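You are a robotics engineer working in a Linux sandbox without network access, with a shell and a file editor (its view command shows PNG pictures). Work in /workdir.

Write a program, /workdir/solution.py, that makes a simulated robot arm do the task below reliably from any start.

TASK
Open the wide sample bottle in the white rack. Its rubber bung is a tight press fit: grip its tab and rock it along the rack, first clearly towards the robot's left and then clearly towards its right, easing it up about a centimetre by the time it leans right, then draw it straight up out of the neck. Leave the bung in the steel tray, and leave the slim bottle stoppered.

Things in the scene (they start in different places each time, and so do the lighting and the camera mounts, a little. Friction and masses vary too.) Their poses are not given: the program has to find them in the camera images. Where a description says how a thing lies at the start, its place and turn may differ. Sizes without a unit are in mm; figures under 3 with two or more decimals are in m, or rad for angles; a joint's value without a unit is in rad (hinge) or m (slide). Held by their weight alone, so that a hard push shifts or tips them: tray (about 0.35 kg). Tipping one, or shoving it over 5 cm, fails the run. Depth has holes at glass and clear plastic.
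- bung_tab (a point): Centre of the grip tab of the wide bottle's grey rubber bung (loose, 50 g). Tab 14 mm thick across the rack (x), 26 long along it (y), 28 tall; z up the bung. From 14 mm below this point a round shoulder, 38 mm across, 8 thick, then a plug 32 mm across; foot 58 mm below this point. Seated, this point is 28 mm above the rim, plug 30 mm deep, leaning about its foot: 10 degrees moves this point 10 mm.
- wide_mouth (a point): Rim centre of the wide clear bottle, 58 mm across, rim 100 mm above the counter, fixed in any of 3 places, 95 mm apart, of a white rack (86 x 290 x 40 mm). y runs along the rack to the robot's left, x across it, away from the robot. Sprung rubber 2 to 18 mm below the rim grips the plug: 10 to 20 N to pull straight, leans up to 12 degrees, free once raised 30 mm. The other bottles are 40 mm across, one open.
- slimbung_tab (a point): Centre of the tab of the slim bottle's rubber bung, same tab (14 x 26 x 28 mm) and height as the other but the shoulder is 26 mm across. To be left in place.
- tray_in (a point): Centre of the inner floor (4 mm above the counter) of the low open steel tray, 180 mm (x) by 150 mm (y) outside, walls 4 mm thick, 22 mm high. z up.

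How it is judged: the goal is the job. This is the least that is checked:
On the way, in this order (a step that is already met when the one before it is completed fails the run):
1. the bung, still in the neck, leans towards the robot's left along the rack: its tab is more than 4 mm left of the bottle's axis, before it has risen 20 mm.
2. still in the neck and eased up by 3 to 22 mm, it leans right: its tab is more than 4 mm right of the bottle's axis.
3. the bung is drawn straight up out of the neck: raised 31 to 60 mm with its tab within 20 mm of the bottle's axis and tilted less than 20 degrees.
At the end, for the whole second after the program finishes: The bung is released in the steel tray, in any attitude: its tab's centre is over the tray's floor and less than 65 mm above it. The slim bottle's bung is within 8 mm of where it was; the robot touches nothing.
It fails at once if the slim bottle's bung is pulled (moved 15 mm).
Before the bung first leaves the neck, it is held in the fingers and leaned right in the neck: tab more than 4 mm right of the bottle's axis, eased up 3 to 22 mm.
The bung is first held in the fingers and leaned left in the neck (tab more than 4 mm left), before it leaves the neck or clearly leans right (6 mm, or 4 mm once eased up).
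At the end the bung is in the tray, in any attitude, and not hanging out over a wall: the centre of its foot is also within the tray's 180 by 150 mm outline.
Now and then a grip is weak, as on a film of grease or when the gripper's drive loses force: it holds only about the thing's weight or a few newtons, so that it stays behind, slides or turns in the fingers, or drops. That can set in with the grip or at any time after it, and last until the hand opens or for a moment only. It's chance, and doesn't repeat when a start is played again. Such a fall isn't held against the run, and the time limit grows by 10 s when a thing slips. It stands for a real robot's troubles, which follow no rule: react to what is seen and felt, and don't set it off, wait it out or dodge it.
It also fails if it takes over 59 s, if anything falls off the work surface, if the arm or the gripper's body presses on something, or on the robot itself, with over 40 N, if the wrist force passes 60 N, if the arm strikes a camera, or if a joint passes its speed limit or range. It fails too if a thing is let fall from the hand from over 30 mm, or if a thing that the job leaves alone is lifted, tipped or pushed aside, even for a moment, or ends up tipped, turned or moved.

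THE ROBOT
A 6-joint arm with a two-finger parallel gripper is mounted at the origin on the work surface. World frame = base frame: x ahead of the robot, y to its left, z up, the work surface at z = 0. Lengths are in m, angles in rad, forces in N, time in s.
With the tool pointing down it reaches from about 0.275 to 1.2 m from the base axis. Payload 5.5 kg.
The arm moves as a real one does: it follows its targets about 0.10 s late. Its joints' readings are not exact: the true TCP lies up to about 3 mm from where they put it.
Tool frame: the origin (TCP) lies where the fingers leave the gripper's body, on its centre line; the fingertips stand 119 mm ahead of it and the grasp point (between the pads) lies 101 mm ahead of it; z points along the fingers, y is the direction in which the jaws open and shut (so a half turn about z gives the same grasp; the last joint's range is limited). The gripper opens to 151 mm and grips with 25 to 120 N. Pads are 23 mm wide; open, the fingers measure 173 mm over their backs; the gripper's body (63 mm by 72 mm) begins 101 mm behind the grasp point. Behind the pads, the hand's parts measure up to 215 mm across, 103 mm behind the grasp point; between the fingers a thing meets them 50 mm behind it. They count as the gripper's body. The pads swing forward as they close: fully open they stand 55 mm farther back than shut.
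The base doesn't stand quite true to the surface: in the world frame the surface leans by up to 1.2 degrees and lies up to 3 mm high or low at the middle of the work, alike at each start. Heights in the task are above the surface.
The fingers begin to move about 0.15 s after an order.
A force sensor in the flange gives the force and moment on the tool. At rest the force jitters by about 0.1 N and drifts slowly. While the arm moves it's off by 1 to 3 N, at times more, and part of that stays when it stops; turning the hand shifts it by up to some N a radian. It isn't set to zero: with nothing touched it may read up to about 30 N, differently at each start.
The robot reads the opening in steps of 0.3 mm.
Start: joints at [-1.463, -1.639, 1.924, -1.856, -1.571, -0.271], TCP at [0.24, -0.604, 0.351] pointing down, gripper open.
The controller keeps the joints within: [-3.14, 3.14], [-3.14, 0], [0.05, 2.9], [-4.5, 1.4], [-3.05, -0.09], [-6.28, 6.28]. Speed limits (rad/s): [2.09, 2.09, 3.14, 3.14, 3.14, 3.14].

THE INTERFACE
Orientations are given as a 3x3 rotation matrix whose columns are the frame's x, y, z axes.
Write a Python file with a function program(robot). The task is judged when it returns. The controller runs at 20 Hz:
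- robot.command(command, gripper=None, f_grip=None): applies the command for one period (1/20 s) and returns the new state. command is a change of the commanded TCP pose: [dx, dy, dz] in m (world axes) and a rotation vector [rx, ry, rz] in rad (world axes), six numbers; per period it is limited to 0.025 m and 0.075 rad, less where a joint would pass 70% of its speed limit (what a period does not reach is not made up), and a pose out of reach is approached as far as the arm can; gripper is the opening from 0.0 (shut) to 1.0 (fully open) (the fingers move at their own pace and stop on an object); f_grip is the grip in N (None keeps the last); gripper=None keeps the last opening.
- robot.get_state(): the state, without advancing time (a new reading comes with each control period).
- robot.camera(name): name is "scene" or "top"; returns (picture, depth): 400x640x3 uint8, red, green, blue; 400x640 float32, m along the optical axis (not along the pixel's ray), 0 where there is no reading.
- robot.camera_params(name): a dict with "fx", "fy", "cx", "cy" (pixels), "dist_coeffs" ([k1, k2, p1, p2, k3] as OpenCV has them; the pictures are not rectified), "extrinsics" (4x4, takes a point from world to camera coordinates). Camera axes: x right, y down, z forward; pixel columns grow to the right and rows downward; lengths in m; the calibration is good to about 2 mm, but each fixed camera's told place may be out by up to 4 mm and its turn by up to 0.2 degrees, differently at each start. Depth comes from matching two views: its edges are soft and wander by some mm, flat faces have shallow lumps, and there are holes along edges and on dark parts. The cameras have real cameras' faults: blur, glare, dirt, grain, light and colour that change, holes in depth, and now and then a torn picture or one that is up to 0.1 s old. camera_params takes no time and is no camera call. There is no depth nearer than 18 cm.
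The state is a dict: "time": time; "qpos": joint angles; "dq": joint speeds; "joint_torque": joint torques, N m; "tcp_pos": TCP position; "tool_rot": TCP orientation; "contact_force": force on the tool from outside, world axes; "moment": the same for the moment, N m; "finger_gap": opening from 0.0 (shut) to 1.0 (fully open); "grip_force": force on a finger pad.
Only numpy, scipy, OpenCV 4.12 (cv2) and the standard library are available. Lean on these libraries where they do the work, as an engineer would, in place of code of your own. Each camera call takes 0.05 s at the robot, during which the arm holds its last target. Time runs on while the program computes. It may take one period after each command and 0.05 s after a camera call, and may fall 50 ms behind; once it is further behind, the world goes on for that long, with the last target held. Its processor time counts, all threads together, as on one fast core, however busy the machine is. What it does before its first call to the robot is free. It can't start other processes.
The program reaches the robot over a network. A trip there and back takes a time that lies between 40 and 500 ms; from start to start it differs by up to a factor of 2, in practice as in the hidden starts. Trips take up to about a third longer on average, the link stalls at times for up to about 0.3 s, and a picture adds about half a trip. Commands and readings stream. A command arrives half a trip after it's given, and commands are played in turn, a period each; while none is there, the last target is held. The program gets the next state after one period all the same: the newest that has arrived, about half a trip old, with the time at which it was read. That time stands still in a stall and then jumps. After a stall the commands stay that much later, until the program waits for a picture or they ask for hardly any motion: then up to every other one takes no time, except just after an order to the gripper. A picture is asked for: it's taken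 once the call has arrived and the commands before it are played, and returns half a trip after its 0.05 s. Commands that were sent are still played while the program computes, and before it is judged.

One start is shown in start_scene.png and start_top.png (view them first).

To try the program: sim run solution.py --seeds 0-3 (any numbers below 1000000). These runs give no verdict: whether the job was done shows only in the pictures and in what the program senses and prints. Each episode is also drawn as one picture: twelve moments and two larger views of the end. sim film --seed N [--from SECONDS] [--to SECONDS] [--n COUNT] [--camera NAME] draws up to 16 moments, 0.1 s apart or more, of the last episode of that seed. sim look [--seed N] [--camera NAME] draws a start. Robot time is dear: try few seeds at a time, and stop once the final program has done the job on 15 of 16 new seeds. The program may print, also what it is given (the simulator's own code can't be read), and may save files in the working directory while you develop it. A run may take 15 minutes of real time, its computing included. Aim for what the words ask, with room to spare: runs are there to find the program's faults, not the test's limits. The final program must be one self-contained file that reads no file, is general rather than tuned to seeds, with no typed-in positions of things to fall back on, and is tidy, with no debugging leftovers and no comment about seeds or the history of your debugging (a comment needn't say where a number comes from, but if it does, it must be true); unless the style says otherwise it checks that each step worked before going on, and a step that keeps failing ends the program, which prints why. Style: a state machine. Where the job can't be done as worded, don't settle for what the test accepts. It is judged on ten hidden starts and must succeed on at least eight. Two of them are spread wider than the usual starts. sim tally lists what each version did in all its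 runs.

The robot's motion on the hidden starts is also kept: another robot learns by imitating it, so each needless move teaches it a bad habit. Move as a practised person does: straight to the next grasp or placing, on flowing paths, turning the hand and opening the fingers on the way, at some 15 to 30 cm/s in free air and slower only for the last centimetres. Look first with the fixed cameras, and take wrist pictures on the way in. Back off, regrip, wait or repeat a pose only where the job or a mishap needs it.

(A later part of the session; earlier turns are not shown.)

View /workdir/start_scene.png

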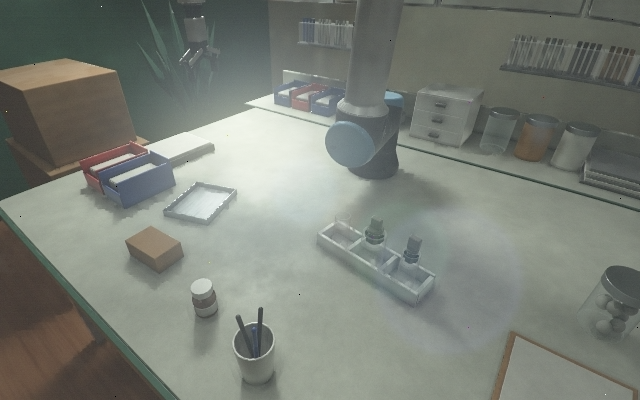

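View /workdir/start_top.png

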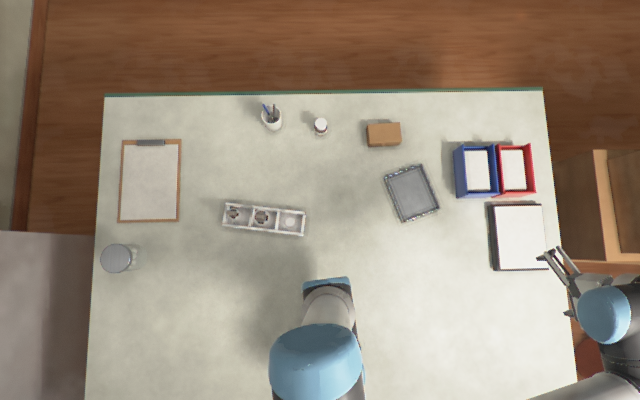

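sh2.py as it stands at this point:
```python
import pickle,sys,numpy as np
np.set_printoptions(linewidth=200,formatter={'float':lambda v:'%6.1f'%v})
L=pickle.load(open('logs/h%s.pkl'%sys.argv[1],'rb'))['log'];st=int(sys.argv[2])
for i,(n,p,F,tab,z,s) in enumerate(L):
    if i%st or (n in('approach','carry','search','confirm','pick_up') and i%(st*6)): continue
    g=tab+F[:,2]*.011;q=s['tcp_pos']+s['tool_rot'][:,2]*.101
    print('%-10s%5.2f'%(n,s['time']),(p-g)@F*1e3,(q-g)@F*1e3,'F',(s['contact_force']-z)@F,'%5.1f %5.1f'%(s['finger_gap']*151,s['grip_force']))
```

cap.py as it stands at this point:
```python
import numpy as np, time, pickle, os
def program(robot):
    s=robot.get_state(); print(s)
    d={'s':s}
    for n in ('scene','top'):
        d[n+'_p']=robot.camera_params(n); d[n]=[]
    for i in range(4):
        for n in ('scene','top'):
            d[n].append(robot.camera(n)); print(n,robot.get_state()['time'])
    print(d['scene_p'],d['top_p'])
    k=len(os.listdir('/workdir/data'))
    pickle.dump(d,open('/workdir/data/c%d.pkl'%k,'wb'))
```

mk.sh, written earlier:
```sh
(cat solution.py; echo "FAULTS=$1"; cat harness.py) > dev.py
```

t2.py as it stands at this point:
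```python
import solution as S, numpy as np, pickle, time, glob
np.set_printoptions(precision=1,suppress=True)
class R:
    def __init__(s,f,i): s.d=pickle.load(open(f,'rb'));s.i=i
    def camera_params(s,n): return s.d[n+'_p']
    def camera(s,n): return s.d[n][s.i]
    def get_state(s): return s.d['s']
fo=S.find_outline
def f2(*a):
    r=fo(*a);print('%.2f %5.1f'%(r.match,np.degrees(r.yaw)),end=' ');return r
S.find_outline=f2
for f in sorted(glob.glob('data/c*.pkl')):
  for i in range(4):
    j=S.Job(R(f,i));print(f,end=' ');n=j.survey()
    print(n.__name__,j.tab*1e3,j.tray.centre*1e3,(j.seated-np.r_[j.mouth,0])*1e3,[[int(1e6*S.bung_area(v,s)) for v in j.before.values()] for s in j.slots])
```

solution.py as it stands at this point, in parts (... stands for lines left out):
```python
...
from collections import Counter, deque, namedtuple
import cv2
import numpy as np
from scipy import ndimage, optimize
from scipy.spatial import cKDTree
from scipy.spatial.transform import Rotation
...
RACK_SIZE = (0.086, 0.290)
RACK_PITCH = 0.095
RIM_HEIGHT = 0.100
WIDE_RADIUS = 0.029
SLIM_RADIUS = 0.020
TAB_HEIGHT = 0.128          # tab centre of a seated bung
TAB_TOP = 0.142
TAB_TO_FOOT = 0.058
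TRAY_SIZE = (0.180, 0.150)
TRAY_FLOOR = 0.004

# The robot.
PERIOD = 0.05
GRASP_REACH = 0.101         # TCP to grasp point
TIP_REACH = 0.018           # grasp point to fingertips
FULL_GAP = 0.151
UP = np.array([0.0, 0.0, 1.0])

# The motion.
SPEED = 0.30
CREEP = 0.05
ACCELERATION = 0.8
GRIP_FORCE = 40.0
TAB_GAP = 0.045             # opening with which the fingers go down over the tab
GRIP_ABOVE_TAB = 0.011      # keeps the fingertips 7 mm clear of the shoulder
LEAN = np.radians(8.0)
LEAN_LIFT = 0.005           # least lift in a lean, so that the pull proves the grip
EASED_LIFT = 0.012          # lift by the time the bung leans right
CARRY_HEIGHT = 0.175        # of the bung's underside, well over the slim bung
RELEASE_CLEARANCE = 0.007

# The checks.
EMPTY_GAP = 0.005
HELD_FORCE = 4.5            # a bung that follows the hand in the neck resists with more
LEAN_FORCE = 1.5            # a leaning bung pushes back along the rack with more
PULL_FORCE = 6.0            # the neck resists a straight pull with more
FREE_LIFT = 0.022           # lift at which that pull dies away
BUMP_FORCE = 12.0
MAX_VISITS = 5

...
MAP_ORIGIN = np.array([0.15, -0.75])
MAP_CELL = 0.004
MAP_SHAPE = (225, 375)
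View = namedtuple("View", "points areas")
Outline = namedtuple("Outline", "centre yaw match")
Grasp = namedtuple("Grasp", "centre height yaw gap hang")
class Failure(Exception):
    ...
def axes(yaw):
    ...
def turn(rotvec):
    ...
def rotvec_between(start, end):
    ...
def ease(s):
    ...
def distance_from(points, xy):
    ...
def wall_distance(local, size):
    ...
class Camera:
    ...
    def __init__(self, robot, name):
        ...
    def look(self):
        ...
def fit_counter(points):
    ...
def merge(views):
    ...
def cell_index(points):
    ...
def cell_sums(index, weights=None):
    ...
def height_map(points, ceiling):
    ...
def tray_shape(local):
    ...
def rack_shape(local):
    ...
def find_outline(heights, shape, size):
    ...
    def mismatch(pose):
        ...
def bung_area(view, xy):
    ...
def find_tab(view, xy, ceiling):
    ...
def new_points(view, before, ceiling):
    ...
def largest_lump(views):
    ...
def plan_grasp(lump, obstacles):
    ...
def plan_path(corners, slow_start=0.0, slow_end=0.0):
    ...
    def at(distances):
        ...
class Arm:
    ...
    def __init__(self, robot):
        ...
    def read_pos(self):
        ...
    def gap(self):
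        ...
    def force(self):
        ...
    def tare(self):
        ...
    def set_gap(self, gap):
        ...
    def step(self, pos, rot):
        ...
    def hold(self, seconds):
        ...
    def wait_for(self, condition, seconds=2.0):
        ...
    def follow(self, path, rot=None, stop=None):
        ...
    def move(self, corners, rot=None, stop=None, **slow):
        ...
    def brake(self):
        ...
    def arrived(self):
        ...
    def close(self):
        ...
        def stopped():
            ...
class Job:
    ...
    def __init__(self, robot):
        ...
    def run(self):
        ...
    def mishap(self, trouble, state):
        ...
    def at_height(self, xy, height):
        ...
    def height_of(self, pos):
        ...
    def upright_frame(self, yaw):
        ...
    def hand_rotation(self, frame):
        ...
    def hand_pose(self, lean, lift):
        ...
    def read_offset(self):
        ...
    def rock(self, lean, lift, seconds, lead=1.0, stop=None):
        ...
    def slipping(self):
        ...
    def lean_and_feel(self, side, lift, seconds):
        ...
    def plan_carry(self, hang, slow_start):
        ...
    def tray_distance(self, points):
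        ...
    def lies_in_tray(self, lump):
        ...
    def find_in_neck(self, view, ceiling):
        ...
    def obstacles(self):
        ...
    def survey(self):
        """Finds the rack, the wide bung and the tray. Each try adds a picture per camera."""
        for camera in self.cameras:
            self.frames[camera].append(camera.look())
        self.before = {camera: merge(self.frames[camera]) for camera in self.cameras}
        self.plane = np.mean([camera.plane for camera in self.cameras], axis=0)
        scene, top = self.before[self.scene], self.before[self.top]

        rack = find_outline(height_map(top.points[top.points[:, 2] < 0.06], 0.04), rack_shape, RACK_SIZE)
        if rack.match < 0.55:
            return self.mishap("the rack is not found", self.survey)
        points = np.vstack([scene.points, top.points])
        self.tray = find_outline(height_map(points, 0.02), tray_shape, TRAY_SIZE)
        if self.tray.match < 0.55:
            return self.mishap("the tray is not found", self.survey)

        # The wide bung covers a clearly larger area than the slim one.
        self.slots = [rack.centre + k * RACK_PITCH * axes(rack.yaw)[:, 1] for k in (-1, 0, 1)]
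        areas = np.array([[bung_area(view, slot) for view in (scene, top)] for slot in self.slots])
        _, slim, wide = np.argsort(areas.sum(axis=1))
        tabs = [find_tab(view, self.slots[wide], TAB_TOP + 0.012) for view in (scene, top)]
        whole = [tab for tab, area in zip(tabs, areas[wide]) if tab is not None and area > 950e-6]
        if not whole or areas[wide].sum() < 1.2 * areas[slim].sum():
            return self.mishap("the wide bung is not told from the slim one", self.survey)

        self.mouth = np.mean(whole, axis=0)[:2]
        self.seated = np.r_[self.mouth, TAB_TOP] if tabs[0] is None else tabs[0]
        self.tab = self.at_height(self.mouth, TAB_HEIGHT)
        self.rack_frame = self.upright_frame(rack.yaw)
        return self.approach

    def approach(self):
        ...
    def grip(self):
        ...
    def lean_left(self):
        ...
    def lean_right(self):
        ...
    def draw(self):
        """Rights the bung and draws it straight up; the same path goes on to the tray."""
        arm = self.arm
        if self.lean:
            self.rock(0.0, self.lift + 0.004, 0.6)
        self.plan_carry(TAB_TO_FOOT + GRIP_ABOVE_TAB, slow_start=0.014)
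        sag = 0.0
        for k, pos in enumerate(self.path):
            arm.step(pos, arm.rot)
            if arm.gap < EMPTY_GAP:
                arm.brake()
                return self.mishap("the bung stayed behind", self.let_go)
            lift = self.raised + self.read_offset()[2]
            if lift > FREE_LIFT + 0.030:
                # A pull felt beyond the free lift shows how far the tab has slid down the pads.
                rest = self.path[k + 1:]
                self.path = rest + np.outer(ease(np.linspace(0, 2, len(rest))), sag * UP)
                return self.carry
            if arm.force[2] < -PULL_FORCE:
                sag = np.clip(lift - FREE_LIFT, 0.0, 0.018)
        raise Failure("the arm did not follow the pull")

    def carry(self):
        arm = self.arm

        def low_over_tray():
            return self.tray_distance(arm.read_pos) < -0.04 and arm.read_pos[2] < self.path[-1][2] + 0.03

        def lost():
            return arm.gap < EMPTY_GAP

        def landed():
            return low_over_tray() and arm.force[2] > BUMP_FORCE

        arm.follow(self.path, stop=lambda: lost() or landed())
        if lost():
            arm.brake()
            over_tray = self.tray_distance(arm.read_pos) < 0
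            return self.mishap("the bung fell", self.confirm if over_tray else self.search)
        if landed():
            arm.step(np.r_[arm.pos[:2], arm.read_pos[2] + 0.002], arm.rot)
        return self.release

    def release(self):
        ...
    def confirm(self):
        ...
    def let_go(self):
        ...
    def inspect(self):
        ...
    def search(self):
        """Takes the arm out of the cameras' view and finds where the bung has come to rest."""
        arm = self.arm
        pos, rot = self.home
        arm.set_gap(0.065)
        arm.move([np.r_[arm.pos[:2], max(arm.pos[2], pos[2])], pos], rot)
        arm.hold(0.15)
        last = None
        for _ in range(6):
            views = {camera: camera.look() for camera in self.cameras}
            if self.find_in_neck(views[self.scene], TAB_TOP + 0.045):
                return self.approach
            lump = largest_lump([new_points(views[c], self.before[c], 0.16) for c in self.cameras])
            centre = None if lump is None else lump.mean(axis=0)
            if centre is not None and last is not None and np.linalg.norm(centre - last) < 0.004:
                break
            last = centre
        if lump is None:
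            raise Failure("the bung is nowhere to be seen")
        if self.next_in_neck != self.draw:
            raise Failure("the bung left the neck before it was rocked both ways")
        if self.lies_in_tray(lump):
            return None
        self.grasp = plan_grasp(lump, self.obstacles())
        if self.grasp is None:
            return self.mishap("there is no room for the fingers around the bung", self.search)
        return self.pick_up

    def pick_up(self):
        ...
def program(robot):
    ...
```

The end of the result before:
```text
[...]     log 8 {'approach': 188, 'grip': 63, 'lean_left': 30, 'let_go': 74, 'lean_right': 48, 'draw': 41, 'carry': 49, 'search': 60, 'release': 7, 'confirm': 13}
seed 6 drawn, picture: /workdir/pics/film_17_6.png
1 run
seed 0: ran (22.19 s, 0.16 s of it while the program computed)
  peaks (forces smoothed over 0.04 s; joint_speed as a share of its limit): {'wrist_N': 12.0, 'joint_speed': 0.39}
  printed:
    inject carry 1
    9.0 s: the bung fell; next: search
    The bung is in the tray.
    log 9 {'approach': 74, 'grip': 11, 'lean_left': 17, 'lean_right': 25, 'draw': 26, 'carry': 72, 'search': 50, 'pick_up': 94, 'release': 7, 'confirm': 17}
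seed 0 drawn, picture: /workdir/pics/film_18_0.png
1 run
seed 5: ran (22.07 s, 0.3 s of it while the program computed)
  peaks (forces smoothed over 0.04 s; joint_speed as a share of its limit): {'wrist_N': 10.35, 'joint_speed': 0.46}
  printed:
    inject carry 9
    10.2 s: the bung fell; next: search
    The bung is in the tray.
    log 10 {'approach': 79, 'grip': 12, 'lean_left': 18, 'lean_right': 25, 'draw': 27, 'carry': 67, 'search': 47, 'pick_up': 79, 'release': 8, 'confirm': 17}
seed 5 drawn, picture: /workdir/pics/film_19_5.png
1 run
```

```bash
cd /workdir; python3 sh2.py 8 2 | grep -vE "approach|search|confirm" | cut -c1-120 | awk '$1!="let_go"|| NR%4==0' | sed -n 1,125p
```

View /workdir/pics/film_18_0.png

```text
grip       4.42 [   0.0   -0.0   -0.0] [  -0.3    0.1   11.8] F [  -0.6   -0.4   -0.1]  45.0   0.0
grip       4.52 [   0.0   -0.0   -0.0] [  -0.2    0.0    5.7] F [  -0.1   -1.0    0.7]  45.0   0.0
grip       4.62 [   0.0   -0.0   -0.0] [  -0.1    0.0    2.5] F [  -0.2    0.1    0.6]  45.0   0.0
grip       4.72 [   0.0   -0.0   -0.0] [  -0.1    0.0    0.3] F [  -0.1    0.2   -0.7]  45.0   0.0
grip       4.82 [   0.0   -0.0   -0.0] [  -0.1   -0.0   -0.0] F [   0.0    0.2    0.2]  39.9   0.0
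grip       4.92 [   0.0   -0.0   -0.0] [  -0.0    0.0   -0.0] F [  -0.2   -0.0    0.1]  23.9   0.0
grip       5.03 [   0.0   -0.0   -0.0] [   0.3    0.0    0.4] F [  -4.0    0.3    7.7]  11.4  41.4
lean_left  5.12 [   0.0   -0.0   -0.0] [   0.2    0.0    0.4] F [  -3.1    0.3    7.0]  11.4  41.3
lean_left  5.22 [  -0.0    0.4    1.0] [   0.2    0.0    0.4] F [  -2.9    0.3    6.8]  11.4  41.3
lean_left  5.32 [   0.0    1.5    1.8] [   0.2    0.0    0.4] F [  -2.8    0.2    6.8]  11.4  41.3
lean_left  5.42 [  -0.0    3.0    2.3] [   0.1    0.1    0.5] F [  -0.8    0.0    0.3]  11.1  40.4
lean_left  5.52 [  -0.0    4.8    2.8] [  -0.2    0.4    0.7] F [   2.2   -0.5   -6.5]  11.1  40.2
lean_left  5.62 [   0.0    6.6    3.2] [  -0.4    1.4    1.2] F [   0.5   -0.1   -0.2]  14.7   0.0
lean_left  5.72 [   0.0    8.1    3.6] [  -0.0    2.9    2.2] F [   0.2    0.1    0.1]  14.9   0.0
let_go     5.91 [  -0.0    8.7    3.7] [  -0.0    6.3    3.1] F [   0.2   -0.2   -0.7]  14.9   0.1
let_go     6.32 [  -0.0    8.7    3.7] [  -0.0    8.8    3.7] F [   0.6    0.1   -0.7]  43.7   0.0
let_go     6.72 [  -0.0    1.9   54.7] [  -0.4    8.3    7.7] F [   0.8    1.3   -2.4]  45.0   0.0
grip       8.28 [   0.0   -0.0   -0.0] [  -0.0    0.0    5.1] F [  -0.4    0.6    0.3]  45.0   0.0
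grip       8.38 [   0.0   -0.0   -0.0] [  -0.1    0.0    1.0] F [  -0.4   -0.3   -0.4]  45.0   0.0
grip       8.48 [   0.0   -0.0   -0.0] [  -0.1    0.0   -0.1] F [   0.3    0.0    0.6]  44.5   0.0
grip       8.58 [   0.0   -0.0   -0.0] [  -0.0   -0.0   -0.0] F [   0.0    0.1    0.2]  29.3   0.0
grip       8.68 [   0.0   -0.0   -0.0] [   0.1    0.0    0.0] F [   1.1   -0.4    2.1]  13.3   8.0
grip       8.78 [   0.0   -0.0   -0.0] [   0.2    0.0    0.2] F [   0.7   -0.1    1.6]  11.1  40.9
lean_left  8.88 [   0.0    0.1    0.6] [   0.2    0.0    0.2] F [   0.7    0.1    1.6]  11.1  40.9
lean_left  8.98 [   0.0    0.9    1.4] [   0.1    0.1    0.4] F [   2.6    0.3   -4.5]  11.1  40.2
lean_left  9.09 [  -0.0    2.2    2.1] [  -0.2    0.6    0.8] F [   3.4   -0.8   -7.9]  11.1  40.3
lean_left  9.18 [  -0.0    3.9    2.6] [  -0.3    1.5    1.3] F [   2.4   -2.2   -8.3]  11.1  40.3
lean_left  9.29 [  -0.0    5.7    3.0] [  -0.3    3.2    1.9] F [   2.8   -3.4   -8.3]  11.1  40.4
lean_left  9.38 [   0.0    7.4    3.4] [  -0.4    4.8    2.3] F [   2.5   -4.2   -9.0]  11.1  40.4
lean_left  9.48 [  -0.0    8.7    3.7] [  -0.4    6.5    2.7] F [   2.1   -3.8   -8.8]  11.1  40.4
lean_left  9.59 [  -0.0    9.5    4.1] [  -0.4    8.1    3.1] F [   2.3   -3.9   -8.1]  11.1  40.4
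lean_right 9.68 [   0.0    9.6    4.3] [  -0.4    9.0    3.4] F [   1.7   -3.9   -8.2]  11.1  40.4
lean_right 9.78 [  -0.0    9.2    4.9] [  -0.4    9.4    3.7] F [   2.1   -4.1   -8.8]  11.1  40.4
lean_right 9.88 [   0.0    8.2    5.5] [  -0.4    9.2    4.1] F [   2.1   -3.2   -8.8]  11.1  40.3
lean_right 9.99 [   0.0    6.6    6.1] [  -0.4    8.6    4.6] F [   1.8   -1.9   -9.1]  11.1  40.4
lean_right10.08 [  -0.0    4.6    6.8] [  -0.4    7.6    5.1] F [   1.8   -1.2   -7.5]  11.1  40.4
lean_right10.18 [  -0.0    2.4    7.4] [  -0.4    6.0    5.8] F [   2.2   -1.1   -7.8]  11.1  40.4
lean_right10.29 [  -0.0   -0.0    7.9] [  -0.3    3.8    6.5] F [   2.3   -0.3   -8.1]  11.1  40.4
lean_right10.38 [   0.0   -2.4    8.4] [  -0.3    1.7    7.0] F [   1.7    0.1   -8.3]  11.1  40.4
lean_right10.48 [   0.0   -4.6    8.7] [  -0.3   -0.6    7.5] F [   2.2    1.6   -6.7]  13.6   7.2
lean_right10.48 [  -0.0   -6.6    9.0] [  -0.3   -0.6    7.5] F [   2.2    1.6   -6.7]  13.6   7.2
lean_right10.68 [   0.0   -8.2    9.4] [   0.0   -5.2    8.7] F [  -0.4   -1.4   -0.7]  14.9   0.0
let_go    11.08 [   0.0   -8.8    9.5] [  -0.1   -8.8    9.4] F [  -0.1    0.1    0.3]  22.5   0.0
let_go    11.48 [   0.0   -4.4   42.3] [  -0.3   -8.4   12.9] F [   0.1   -0.9   -1.0]  45.0   0.0
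let_go    11.88 [   0.0   -0.0   75.1] [   0.3   -0.5   70.0] F [  -0.2   -0.2    1.0]  45.0   0.0
grip      13.06 [   0.0   -0.0   -0.0] [  -0.2    0.0    8.7] F [   0.4   -0.1   -0.1]  45.0   0.0
grip      13.16 [   0.0   -0.0   -0.0] [  -0.0   -0.0    3.8] F [   0.1    0.8    0.6]  45.0   0.0
grip      13.28 [   0.0   -0.0   -0.0] [  -0.2    0.0    0.2] F [  -0.2   -0.5   -0.2]  45.0   0.0
grip      13.37 [   0.0   -0.0   -0.0] [  -0.1    0.0   -0.1] F [  -0.0    0.0    0.7]  39.9   0.0
grip      13.47 [   0.0   -0.0   -0.0] [  -0.0    0.0   -0.0] F [  -0.0    0.2    0.0]  23.9   0.0
grip      13.57 [   0.0   -0.0   -0.0] [   0.2    0.0    0.2] F [   1.1    0.4   -0.0]  11.1  41.0
lean_right13.67 [   0.0   -0.0   -0.0] [   0.2    0.0    0.1] F [   1.2    0.2    0.5]  11.1  41.1
lean_right13.78 [  -0.0   -0.4    1.0] [   0.3    0.0    0.2] F [   1.2    0.2    0.8]  11.1  41.2
lean_right13.87 [  -0.0   -1.5    1.8] [   0.2    0.0    0.3] F [   1.4   -0.0   -0.3]  13.8   3.0
lean_right13.97 [  -0.0   -3.0    2.3] [   0.1   -0.4    1.1] F [   0.7    0.5   -0.9]  14.1   1.4
lean_right14.07 [  -0.0   -4.8    2.8] [   0.1   -1.4    1.7] F [   0.5    1.1   -0.4]  14.1   1.3
let_go    14.18 [  -0.0   -6.6    3.2] [   0.1   -3.1    2.4] F [   1.0    1.5    0.1]  14.1   1.4
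let_go    14.57 [  -0.0   -6.6    3.2] [   0.0   -6.6    3.2] F [  -0.1    1.3    0.3]  35.0   0.0
let_go    14.97 [   0.0   -2.3   45.8] [  -0.1   -6.5    3.4] F [  -0.4    0.5   -0.4]  45.0   0.0
grip      16.68 [   0.0   -0.0   -0.0] [  -0.0    0.0    4.8] F [  -0.2   -0.0    0.7]  45.0   0.0
grip      16.77 [   0.0   -0.0   -0.0] [  -0.1    0.0    1.1] F [  -0.3   -0.0   -0.7]  45.0   0.0
grip      16.88 [   0.0   -0.0   -0.0] [  -0.1    0.0   -0.1] F [  -0.5   -0.2    0.6]  44.5   0.0
grip      16.99 [   0.0   -0.0   -0.0] [  -0.0    0.0   -0.0] F [   0.2   -0.0    0.1]  28.0   0.0
grip      17.05 [   0.0   -0.0   -0.0] [  -0.0    0.0   -0.0] F [   0.1    0.1    0.2]  18.7   0.0
grip      17.05 [   0.0   -0.0   -0.0] [  -0.0    0.0   -0.0] F [   0.1    0.1    0.2]  18.7   0.0
grip      17.28 [   0.0   -0.0   -0.0] [   0.2    0.0    0.2] F [   1.6    0.4   -0.0]  11.1  41.0
lean_right17.38 [  -0.0   -0.1    0.6] [   0.2    0.0    0.1] F [   1.7    0.3    0.1]  11.1  41.0
lean_right17.48 [   0.0   -0.9    1.4] [   0.2    0.0    0.2] F [   2.9    1.0   -3.8]  11.1  40.6
lean_right17.58 [   0.0   -2.2    2.1] [  -0.1   -0.3    0.6] F [   3.7    1.3   -8.2]  11.1  40.3
lean_right17.68 [   0.0   -3.9    2.6] [  -0.2   -1.2    1.2] F [   3.2    2.2   -8.5]  11.1  40.4
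lean_right17.78 [  -0.0   -5.7    3.0] [  -0.2   -2.7    1.8] F [   3.6    2.6   -7.1]  11.1  40.4
lean_right17.88 [   0.0   -7.4    3.4] [  -0.2   -4.4    2.3] F [   4.0    3.0   -6.7]  11.1  40.4
lean_right17.98 [  -0.0   -8.7    3.7] [  -0.2   -6.2    2.7] F [   3.0    3.4   -6.6]  11.1  40.4
lean_right18.08 [  -0.0   -9.5    4.1] [  -0.2   -7.7    3.1] F [   3.1    3.3   -6.9]  11.1  40.4
draw      18.18 [  -0.0   -9.6    4.3] [  -0.2   -8.9    3.5] F [   3.5    3.6   -6.1]  11.1  40.4
draw      18.29 [   0.0   -8.9    5.1] [  -0.2   -9.4    3.8] F [   3.3    3.5   -5.8]  11.1  40.5
draw      18.38 [   0.0   -7.1    6.0] [  -0.2   -9.2    4.3] F [   3.1    2.9   -6.5]  11.1  40.4
draw      18.48 [  -0.0   -4.8    6.8] [  -0.2   -8.2    5.0] F [   3.1    1.9   -6.6]  11.1  40.4
draw      18.58 [   0.0   -2.5    7.6] [  -0.2   -6.2    5.8] F [   3.1    1.7   -6.6]  11.1  40.5
draw      18.68 [  -0.0   -0.7    8.3] [  -0.2   -3.9    6.7] F [   3.2    0.4   -6.5]  11.1  40.5
draw      18.78 [   0.0   -0.0    9.0] [  -0.2   -1.8    7.5] F [   1.1    0.5   -2.3]  14.4   1.2
draw      18.88 [   0.0   -0.0   11.5] [  -0.0   -0.3    8.5] F [  -0.1    0.6   -0.7]  14.9   0.0
draw      18.98 [   0.0   -0.0   15.9] [  -0.1    0.1    9.8] F [   0.0    0.3   -0.3]  14.9   0.0
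draw      19.08 [   0.0    0.0   20.9] [  -0.1    0.1   13.1] F [  -0.0    0.6   -0.5]  14.9   0.0
draw      19.18 [   0.0   -0.0   28.9] [  -0.1    0.0   17.7] F [  -0.1    0.7   -0.3]  14.9   0.0
draw      19.28 [   0.0   -0.0   44.9] [  -0.2    0.0   23.7] F [   0.3    0.5   -1.5]  14.9   0.0
draw      19.38 [  -0.2   -3.1   66.5] [  -0.3    0.0   34.8] F [   0.7    0.2   -2.5]  14.9   0.0
carry     19.58 [  -3.0  -48.7   92.2] [  -0.4   -9.8   73.1] F [   0.9    2.8    1.8]   0.0   0.0
grip      26.87 [   0.0   -0.0   -0.0] [  -0.1   -0.0    3.4] F [  -0.5   -0.2    0.6]  45.0   0.0
grip      26.97 [   0.0   -0.0   -0.0] [  -0.1    0.0    0.9] F [   0.4   -0.0   -0.6]  45.0   0.0
grip      27.07 [   0.0   -0.0   -0.0] [  -0.1    0.0   -0.0] F [  -0.2   -0.4    0.4]  44.5   0.0
grip      27.18 [   0.0   -0.0   -0.0] [  -0.0    0.0   -0.0] F [   0.2   -0.1    0.3]  28.0   0.0
grip      27.27 [   0.0   -0.0   -0.0] [   0.0    0.0   -0.0] F [   0.5   -0.3    2.4]  13.6   9.7
grip      27.37 [   0.0   -0.0   -0.0] [   0.3    0.0    0.2] F [   2.3    0.2    0.4]  11.1  41.2
draw      27.46 [   0.0   -0.0    1.2] [   0.3    0.0    0.2] F [   2.2    0.1    0.4]  11.1  41.2
draw      27.56 [  -0.0   -0.0    4.3] [   0.3    0.0    0.2] F [   2.4    0.2   -0.6]  11.1  41.1
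draw      27.67 [  -0.0   -0.0    9.2] [  -0.1    0.0    1.3] F [   3.8    0.3   -7.2]  11.1  40.4
draw      27.77 [   0.0   -0.0   14.7] [  -0.1    0.0    4.8] F [   3.3    0.7   -3.8]  11.1  40.9
draw      27.86 [   0.0   -0.0   25.8] [   0.1    0.0    9.5] F [  -0.1    0.3   -2.0]  11.1  41.4
draw      27.97 [  -0.0   -0.0   44.8] [  -0.2    0.0   16.2] F [   0.1   -0.3   -2.8]  11.1  41.4
draw      28.07 [  -0.4   -7.4   65.6] [  -0.4    0.0   28.4] F [   0.1    0.4   -2.9]  11.1  41.4
carry     28.48 [  -7.1 -117.3   89.2] [  -3.5  -65.0   87.3] F [   0.5    0.6   -0.3]  11.1  41.4
carry     29.07 [ -17.8 -294.4   89.2] [ -14.3 -239.4   89.2] F [   0.1    1.7   -2.6]  11.1  41.4
carry     29.67 [ -26.7 -428.4   12.4] [ -24.5 -409.1   62.1] F [  -0.3   -0.2   -0.2]  11.1  41.4
carry     30.27 [ -27.6 -428.1  -73.5] [ -27.8 -427.9  -66.3] F [   0.6    0.4   -0.4]  11.1  41.4
release   30.37 [ -27.6 -428.1  -74.8] [ -27.7 -428.0  -71.0] F [  -0.0   -0.5   -0.6]  11.1  41.4
release   30.47 [ -27.6 -428.1  -74.8] [ -27.8 -428.0  -74.0] F [   0.0    0.8   -0.2]  11.1  41.4
release   30.57 [ -27.6 -428.1  -74.8] [ -27.8 -428.0  -74.9] F [  -0.0    0.6   -0.2]  11.9  33.4
```

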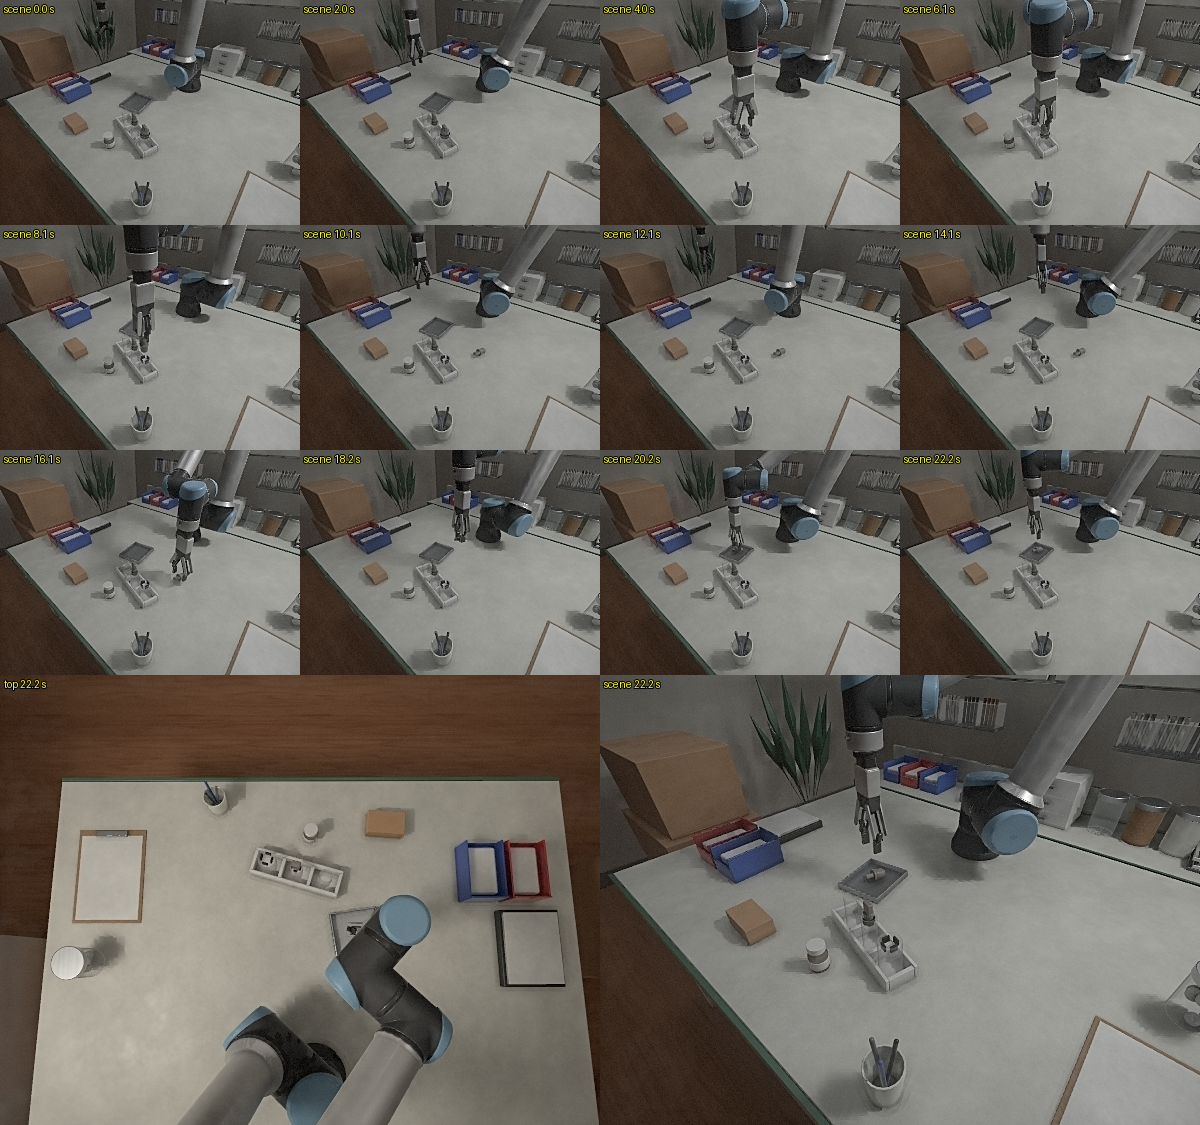

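```bash
cd /workdir; python3 - <<'E'
s=open('solution.py').read()
def r(a,b):
    global s
    assert s.count(a)==1,a
    s=s.replace(a,b)
r("""            arm.brake()
            over_tray = self.tray_distance(arm.read_pos) < 0
            return self.mishap("the bung fell", self.confirm if over_tray else self.search)
""","""            where = arm.read_pos
            arm.brake()
            if np.linalg.norm(where[:2] - self.mouth) < WIDE_RADIUS / 2:
                return self.mishap("the bung stayed behind", self.let_go)
            return self.mishap("the bung fell", self.confirm if self.tray_distance(where) < 0 else self.search)
""")
r("""            return self.mishap("there is no room for the fingers around the bung", self.search)
""","""            return self.mishap("there is no room for the fingers around the bung", self.search)
        if np.linalg.norm(self.grasp.centre) < NEAREST_REACH:
            raise Failure("the bung lies too near the robot's base to be reached")
""")
r("FULL_GAP = 0.151\n","FULL_GAP = 0.151\nNEAREST_REACH = 0.28\n")
r("rack.match < 0.55","rack.match < MIN_MATCH");r("self.tray.match < 0.55","self.tray.match < MIN_MATCH")
r("EMPTY_GAP = 0.005\n","MIN_MATCH = 0.55            # correlation of an outline with the height map\nEMPTY_GAP = 0.005\n")
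open('solution.py','w').write(s)
E
cat > t3.py <<'E'
import solution as S, numpy as np, glob, pickle
class R:
    def __init__(s,f,i): s.d=pickle.load(open(f,'rb'));s.i=i
    def camera_params(s,n): return s.d[n+'_p']
    def camera(s,n): return s.d[n][s.i]
    def get_state(s): return s.d['s']
for f in sorted(glob.glob('data/c*.pkl')):
    j=S.Job(R(f,0));j.survey();sc,t=[v.points.copy() for v in j.before.values()]
    P=np.vstack([sc,t]);P[j.tray_distance(P)<.02,2]=0
    t[S.distance_from(t,j.slots[1])<.17,2]=0
    print('best false match: tray %.2f rack %.2f'%(S.find_outline(S.height_map(P,.02),S.tray_shape,S.TRAY_SIZE).match,S.find_outline(S.height_map(t[t[:,2]<.06],.04),S.rack_shape,S.RACK_SIZE).match))
E
python3 t3.py; sim run solution.py --seeds 100-107 | grep -v drawn
```

```text
best false match: tray 0.33 rack 0.37
best false match: tray 0.31 rack 0.37
best false match: tray 0.30 rack 0.34
best false match: tray 0.28 rack 0.34
best false match: tray 0.38 rack 0.34
best false match: tray 0.35 rack 0.42
best false match: tray 0.32 rack 0.39
best false match: tray 0.30 rack 0.33
seed 100: ran (12.73 s, 0.35 s of it while the program computed)
  peaks (forces smoothed over 0.04 s; joint_speed as a share of its limit): {'wrist_N': 9.25, 'joint_speed': 0.33}
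  printed:
    The bung is in the tray.
seed 101: ran (11.69 s, 0.36 s of it while the program computed)
  peaks (forces smoothed over 0.04 s; joint_speed as a share of its limit): {'wrist_N': 13.76, 'joint_speed': 0.33}
  printed:
    The bung is in the tray.
seed 102: ran (14.16 s, 0.33 s of it while the program computed)
  peaks (forces smoothed over 0.04 s; joint_speed as a share of its limit): {'wrist_N': 11.42, 'joint_speed': 0.38}
  printed:
    The bung is in the tray.
seed 103: ran (4.55 s, 1.32 s of it while the program computed)
  peaks (forces smoothed over 0.04 s; joint_speed as a share of its limit): {'wrist_N': 0.04, 'joint_speed': 0.0}
  printed:
    0.0 s: the tray is not found; next: survey
    0.0 s: the tray is not found; next: survey
    0.0 s: the tray is not found; next: survey
    0.0 s: the tray is not found; next: survey
    0.0 s: the tray is not found; next: survey
    Stopped: survey was tried 5 times; last, the tray is not found.
seed 104: ran (13.01 s, 0.32 s of it while the program computed)
  peaks (forces smoothed over 0.04 s; joint_speed as a share of its limit): {'wrist_N': 8.97, 'joint_speed': 0.35}
  printed:
    The bung is in the tray.
seed 105: ran (23.59 s, 0.53 s of it while the program computed)
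  peaks (forces smoothed over 0.04 s; joint_speed as a share of its limit): {'wrist_N': 13.8, 'joint_speed': 0.33}
  printed:
    6.5 s: the bung did not follow to the right; next: let_go
    10.0 s: the bung did not follow to the right; next: let_go
    13.3 s: the bung did not follow to the right; next: let_go
    16.8 s: the bung did not follow to the right; next: let_go
    17.8 s: the bung is not seen in the neck; next: search
    Stopped: the bung left the neck before it was rocked both ways.
seed 106: ran (14.06 s, 0.42 s of it while the program computed)
  peaks (forces smoothed over 0.04 s; joint_speed as a share of its limit): {'wrist_N': 10.84, 'joint_speed': 0.32}
  printed:
    The bung is in the tray.
seed 107: ran (12.92 s, 0.33 s of it while the program computed)
  peaks (forces smoothed over 0.04 s; joint_speed as a share of its limit): {'wrist_N': 12.16, 'joint_speed': 0.37}
  printed:
    The bung is in the tray.
8 run
```

```bash
cd /workdir; sim run cap.py --seeds 103 | head -1; sh mk.sh "[]"; sim run dev.py --seeds 105; python3 sh2.py 11 2 | grep -E "^lean|^grip"|head -90; python3 t2.py | tail -8; ls pics | grep _103
```

```text
seed 103: ran (2.9 s)
seed 105: ran (23.39 s, 0.16 s of it while the program computed)
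  peaks (forces smoothed over 0.04 s; joint_speed as a share of its limit): {'wrist_N': 13.8, 'joint_speed': 0.33}
  printed:
    6.1 s: the bung did not follow to the right; next: let_go
    9.5 s: the bung did not follow to the right; next: let_go
    13.1 s: the bung did not follow to the right; next: let_go
    16.8 s: the bung did not follow to the right; next: let_go
    17.9 s: the bung is not seen in the neck; next: search
    Stopped: the bung left the neck before it was rocked both ways.
    log 11 {'approach': 108, 'grip': 46, 'lean_left': 17, 'lean_right': 69, 'let_go': 91, 'search': 57}
seed 105 drawn, picture: /workdir/pics/film_29_105.png
1 run
grip       3.55 [  -0.0    0.0   -0.0] [  -0.1    0.1    3.8] F [  -0.1   -0.1    0.5]  45.0   0.0
grip       3.65 [  -0.0    0.0   -0.0] [  -0.1    0.0    1.1] F [   0.5    0.2   -0.4]  45.0   0.0
grip       3.75 [  -0.0    0.0   -0.0] [  -0.1    0.0    0.0] F [  -0.2   -0.1   -0.1]  45.0   0.0
grip       3.85 [  -0.0    0.0   -0.0] [  -0.0   -0.0   -0.0] F [  -0.0   -0.1    0.1]  30.7   0.0
grip       3.95 [  -0.0    0.0   -0.0] [  -0.1   -0.0   -0.0] F [  -5.3    0.1    4.9]  14.7   2.5
grip       4.04 [  -0.0    0.0   -0.0] [  -0.0   -0.1    0.3] F [  -7.1    1.1   11.4]  11.4  40.5
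lean_left  4.14 [   0.0    0.1    0.6] [  -0.0   -0.1    0.3] F [  -7.0    1.0   11.1]  11.4  40.5
lean_left  4.24 [  -0.0    0.9    1.4] [  -0.1   -0.0    0.4] F [  -4.6    0.0    4.2]  11.1  39.9
lean_left  4.35 [   0.0    2.2    2.1] [  -0.4    0.5    0.7] F [  -0.2   -2.2   -7.4]  11.1  40.3
lean_left  4.45 [   0.0    3.9    2.6] [  -0.6    1.6    1.1] F [  -1.0   -2.2   -8.7]  11.1  40.4
lean_left  4.55 [   0.0    5.7    3.0] [  -0.8    3.1    1.6] F [  -0.4   -3.0   -9.3]  11.1  40.4
lean_left  4.65 [   0.0    7.4    3.4] [  -0.8    4.9    2.0] F [  -0.9   -2.7   -9.7]  11.1  40.4
lean_left  4.75 [  -0.0    8.7    3.7] [  -0.9    6.6    2.4] F [  -1.4   -3.6   -9.5]  11.1  40.4
lean_left  4.85 [  -0.0    9.5    4.1] [  -0.9    8.1    2.7] F [  -1.6   -3.5   -9.9]  11.1  40.5
lean_right 4.95 [  -0.0    9.6    4.3] [  -0.9    9.1    3.0] F [  -1.7   -2.9  -10.3]  11.1  40.5
lean_right 5.05 [  -0.0    9.2    5.0] [  -1.0    9.6    3.5] F [  -1.4   -2.5  -10.0]  11.1  40.5
lean_right 5.15 [  -0.0    8.2    5.7] [  -1.0    9.2    4.0] F [  -1.2   -1.4   -9.6]  11.1  40.5
lean_right 5.25 [  -0.0    6.6    6.4] [  -1.0    8.3    4.7] F [  -1.3   -1.0   -9.8]  11.1  40.5
lean_right 5.35 [   0.0    4.6    7.2] [  -0.9    6.8    5.5] F [  -1.0   -1.1   -9.7]  11.1  40.6
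lean_right 5.45 [  -0.0    2.4    7.9] [  -0.9    4.9    6.2] F [  -1.9   -0.0   -9.6]  11.1  40.6
lean_right 5.55 [  -0.0    0.0    8.5] [  -0.9    2.7    7.0] F [  -0.9    0.2   -8.9]  11.1  40.7
lean_right 5.65 [  -0.0   -2.4    9.0] [  -0.8    0.4    7.6] F [  -1.0    1.5   -8.6]  11.1  40.8
lean_right 5.75 [  -0.0   -4.6    9.5] [  -0.8   -2.0    8.2] F [  -0.4    1.3   -7.0]  11.1  40.8
lean_right 5.85 [  -0.0   -6.6    9.9] [  -0.7   -4.2    8.7] F [  -0.3    0.8   -6.8]  11.1  40.9
lean_right 5.95 [   0.0   -8.2   10.3] [  -0.7   -6.2    9.2] F [  -0.8    0.7   -7.3]  11.1  40.9
lean_right 6.05 [  -0.0   -9.2   10.8] [  -0.7   -7.8    9.6] F [  -0.5    1.0   -7.7]  11.1  40.7
grip       8.32 [   0.0    0.0    0.0] [  -0.1    0.0    1.5] F [  -1.0   -0.3   -0.4]  45.0   0.0
grip       8.43 [   0.0    0.0    0.0] [  -0.1    0.0    0.0] F [  -0.0    0.0    0.5]  45.0   0.0
grip       8.53 [   0.0    0.0    0.0] [  -0.0    0.0   -0.0] F [  -0.0    0.2   -0.1]  32.0   0.0
grip       8.62 [   0.0    0.0    0.0] [  -0.0    0.0   -0.0] F [  -2.9    0.7    2.2]  17.4   1.2
grip       8.72 [   0.0    0.0    0.0] [  -0.3    0.0   -0.2] F [  -3.0   -0.1    1.1]  11.1  40.3
lean_right 8.82 [   0.0   -0.1    0.6] [  -0.3    0.0   -0.2] F [  -2.9    0.1    1.1]  11.1  40.3
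lean_right 8.93 [  -0.0   -0.9    1.4] [  -0.6    0.0    0.1] F [  -0.6    1.3   -6.5]  11.1  40.0
lean_right 9.03 [  -0.0   -2.2    2.1] [  -0.8   -0.6    0.6] F [  -1.0    1.0   -8.3]  11.1  40.1
lean_right 9.12 [  -0.0   -3.9    2.6] [  -0.8   -1.8    1.2] F [  -1.3    0.8   -7.7]  11.1  40.1
lean_right 9.22 [   0.0   -5.7    3.0] [  -0.9   -3.5    1.7] F [  -1.6    0.8   -8.1]  11.1  40.1
lean_right 9.32 [  -0.0   -7.4    3.4] [  -0.9   -5.2    2.1] F [  -1.2    1.3   -7.0]  11.1  40.2
lean_right 9.43 [  -0.0   -8.7    3.7] [  -0.8   -6.9    2.5] F [  -0.7    1.9   -7.5]  11.1  40.2
lean_right 9.53 [  -0.0   -9.5    4.1] [  -0.8   -8.2    2.9] F [  -1.6    1.3   -6.9]  11.1  40.2
grip      11.72 [  -0.0   -0.0   -0.0] [  -0.2    0.1   16.5] F [  -0.9    0.4   -1.0]  45.0   0.0
grip      11.82 [  -0.0   -0.0   -0.0] [  -0.2    0.1    9.6] F [  -0.1    0.8    0.2]  45.0   0.0
grip      11.93 [  -0.0   -0.0   -0.0] [  -0.0    0.0    4.7] F [   0.1   -0.2    0.7]  45.0   0.0
grip      12.03 [  -0.0   -0.0   -0.0] [  -0.1    0.0    0.8] F [   0.5    0.2   -0.7]  45.0   0.0
grip      12.12 [  -0.0   -0.0   -0.0] [  -0.1    0.0   -0.1] F [  -0.1   -0.4    0.6]  43.4   0.0
grip      12.22 [  -0.0   -0.0   -0.0] [  -0.0    0.0   -0.0] F [  -0.1   -0.2    0.0]  28.0   0.0
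grip      12.32 [  -0.0   -0.0   -0.0] [  -0.1   -0.0    0.0] F [  -6.0   -0.8    6.2]  12.5  30.0
grip      12.42 [  -0.0   -0.0   -0.0] [  -0.3    0.0   -0.2] F [  -3.5   -0.0    1.7]  11.4  39.6
lean_right12.53 [   0.0   -0.1    0.6] [  -0.5    0.0   -0.2] F [  -6.6   -0.0    2.4]  11.4  39.1
lean_right12.62 [  -0.0   -0.9    1.4] [  -0.5    0.1   -0.4] F [  -3.0   -0.0    0.2]  13.8  11.1
lean_right12.72 [  -0.0   -2.2    2.1] [  -0.3    0.1   -0.2] F [  -2.3    0.2   -0.2]  14.1   7.8
lean_right12.82 [  -0.0   -3.9    2.6] [  -0.4   -0.1    0.5] F [  -2.1    0.3   -0.1]  14.1   7.4
lean_right12.92 [   0.0   -5.7    3.0] [  -0.3   -0.9    1.3] F [  -1.9   -0.1    0.4]  14.1   7.0
lean_right13.03 [  -0.0   -7.4    3.4] [  -0.3   -2.5    1.9] F [  -1.9   -0.2   -0.0]  14.1   6.6
grip      15.62 [  -0.0   -0.0   -0.0] [  -0.1    0.0    1.4] F [  -0.2    0.7   -0.5]  45.0   0.0
grip      15.72 [  -0.0   -0.0   -0.0] [  -0.2    0.0    0.0] F [  -0.5    0.2    0.5]  45.0   0.0
grip      15.82 [  -0.0   -0.0   -0.0] [  -0.0   -0.0   -0.0] F [  -0.2   -0.3    0.2]  32.0   0.0
grip      15.93 [  -0.0   -0.0   -0.0] [  -0.0   -0.0   -0.0] F [  -2.2   -0.3    1.5]  16.0   0.8
grip      16.02 [  -0.0   -0.0   -0.0] [  -0.3    0.0   -0.2] F [  -2.8   -0.2    1.3]  11.4  39.6
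lean_right16.12 [   0.0   -0.1    0.6] [  -0.3    0.0   -0.2] F [  -2.8   -0.3    1.2]  11.4  39.6
lean_right16.22 [  -0.0   -0.9    1.4] [  -0.5    0.0    0.1] F [  -1.5    0.9   -5.0]  11.4  39.8
lean_right16.32 [  -0.0   -2.2    2.1] [  -0.8   -0.6    0.6] F [  -1.7    1.4   -7.5]  11.4  39.8
lean_right16.43 [  -0.0   -3.9    2.6] [  -0.9   -1.8    1.2] F [  -2.3    1.7   -6.7]  11.4  39.9
lean_right16.52 [   0.0   -5.7    3.0] [  -0.8   -3.5    1.8] F [  -2.7    1.9   -4.5]  11.4  40.4
lean_right16.62 [  -0.0   -7.4    3.4] [  -0.8   -5.2    2.2] F [  -2.6    1.8   -5.4]  11.4  40.4
lean_right16.73 [  -0.0   -8.7    3.7] [  -0.7   -6.9    2.7] F [  -2.2    2.3   -4.6]  11.4  40.4
lean_right16.82 [  -0.0   -9.5    4.1] [  -0.7   -8.2    3.0] F [  -1.9    2.1   -3.8]  11.4  40.5
data/c6.pkl 0.74  -4.3 0.80 -16.6 approach [623.6 115.1 131.1] [ 560.7 -311.7] [  5.6   1.5 139.3] [[786, 560], [0, 0], [1183, 1172]]
data/c6.pkl 0.80  -4.4 0.77 -15.9 approach [624.5 113.7 131.2] [ 560.  -312.1] [  4.5   1.6 139.4] [[883, 461], [0, 0], [1192, 1224]]
data/c6.pkl 0.76  -4.1 0.75 -15.4 approach [623.9 114.2 131. ] [ 560.9 -311.6] [  4.6   1.6 140.1] [[834, 593], [0, 0], [1189, 1195]]
data/c7.pkl 0.74  -7.5 0.74  16.9 approach [558.  267.2 125.6] [ 415.7 -185. ] [  2.5  -1.2 139.4] [[0, 0], [932, 635], [1208, 1266]]
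data/c7.pkl 0.72  -7.1 0.74  16.7 approach [559.4 267.5 125.6] [ 416.4 -183.4] [  2.4  -2.1 138.8] [[0, 0], [776, 603], [1173, 1244]]
data/c7.pkl 0.73  -7.3 0.73  17.2 approach [558.2 268.2 125.6] [ 417.1 -185.2] [  2.5  -1.6 138.7] [[0, 0], [867, 628], [1233, 1188]]
data/c7.pkl 0.74  -7.2 0.71  17.0 approach [559.9 266.9 125.6] [ 416.4 -183.4] [  2.   -0.8 139.4] [[0, 0], [879, 624], [1177, 1179]]
data/c8.pkl 0.77  13.0 0.41 -24.4 0.0 s: the tray is not found; next: survey
Traceback (most recent call last):
  File "/workdir/t2.py", line 15, in <module>
    print(n.__name__,j.tab*1e3,j.tray.centre*1e3,(j.seated-np.r_[j.mouth,0])*1e3,[[int(1e6*S.bung_area(v,s)) for v in j.before.values()] for s in j.slots])
                     ~~~~~^~~~
TypeError: unsupported operand type(s) for *: 'NoneType' and 'float'
```

```bash
cd /workdir; cat > t4.py <<'E'
import solution as S, numpy as np, pickle, cv2,sys
from t3x import R
j=S.Job(R(sys.argv[1],0));j.survey();V=[v.points for v in j.before.values()]
d=j.arm.robot.d
H=[S.height_map(p,.02) for p in V+[np.vstack(V)]]
for h in H: print(S.find_outline(h,S.tray_shape,S.TRAY_SIZE))
a=np.hstack([d['scene'][0][0],d['top'][0][0]])[...,::-1]
dd=np.hstack([d['scene'][0][1],d['top'][0][1]]);dd=cv2.applyColorMap((dd*150).clip(0,255).astype(np.uint8),cv2.COLORMAP_TURBO)
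b=np.zeros((225,1280,3),np.uint8);b[:,:1125]=np.clip(np.hstack(H)/.02*255,0,255)[...,None]
cv2.imwrite('a.png',np.vstack([a,dd,b]))
E
sed -n '1,6p' t3.py > t3x.py; python3 t4.py data/c8.pkl
```

View /workdir/a.png

```text
0.0 s: the tray is not found; next: survey
Outline(centre=array([ 0.35477294, -0.42229509]), yaw=np.float64(-0.41492203891064294), match=np.float64(0.5632285623673396))
Outline(centre=array([ 0.36483408, -0.40469231]), yaw=np.float64(-0.3888031389122819), match=np.float64(0.5079940465096373))
Outline(centre=array([ 0.36294355, -0.40765055]), yaw=np.float64(-0.42508307639392795), match=np.float64(0.4136106010478826))
```

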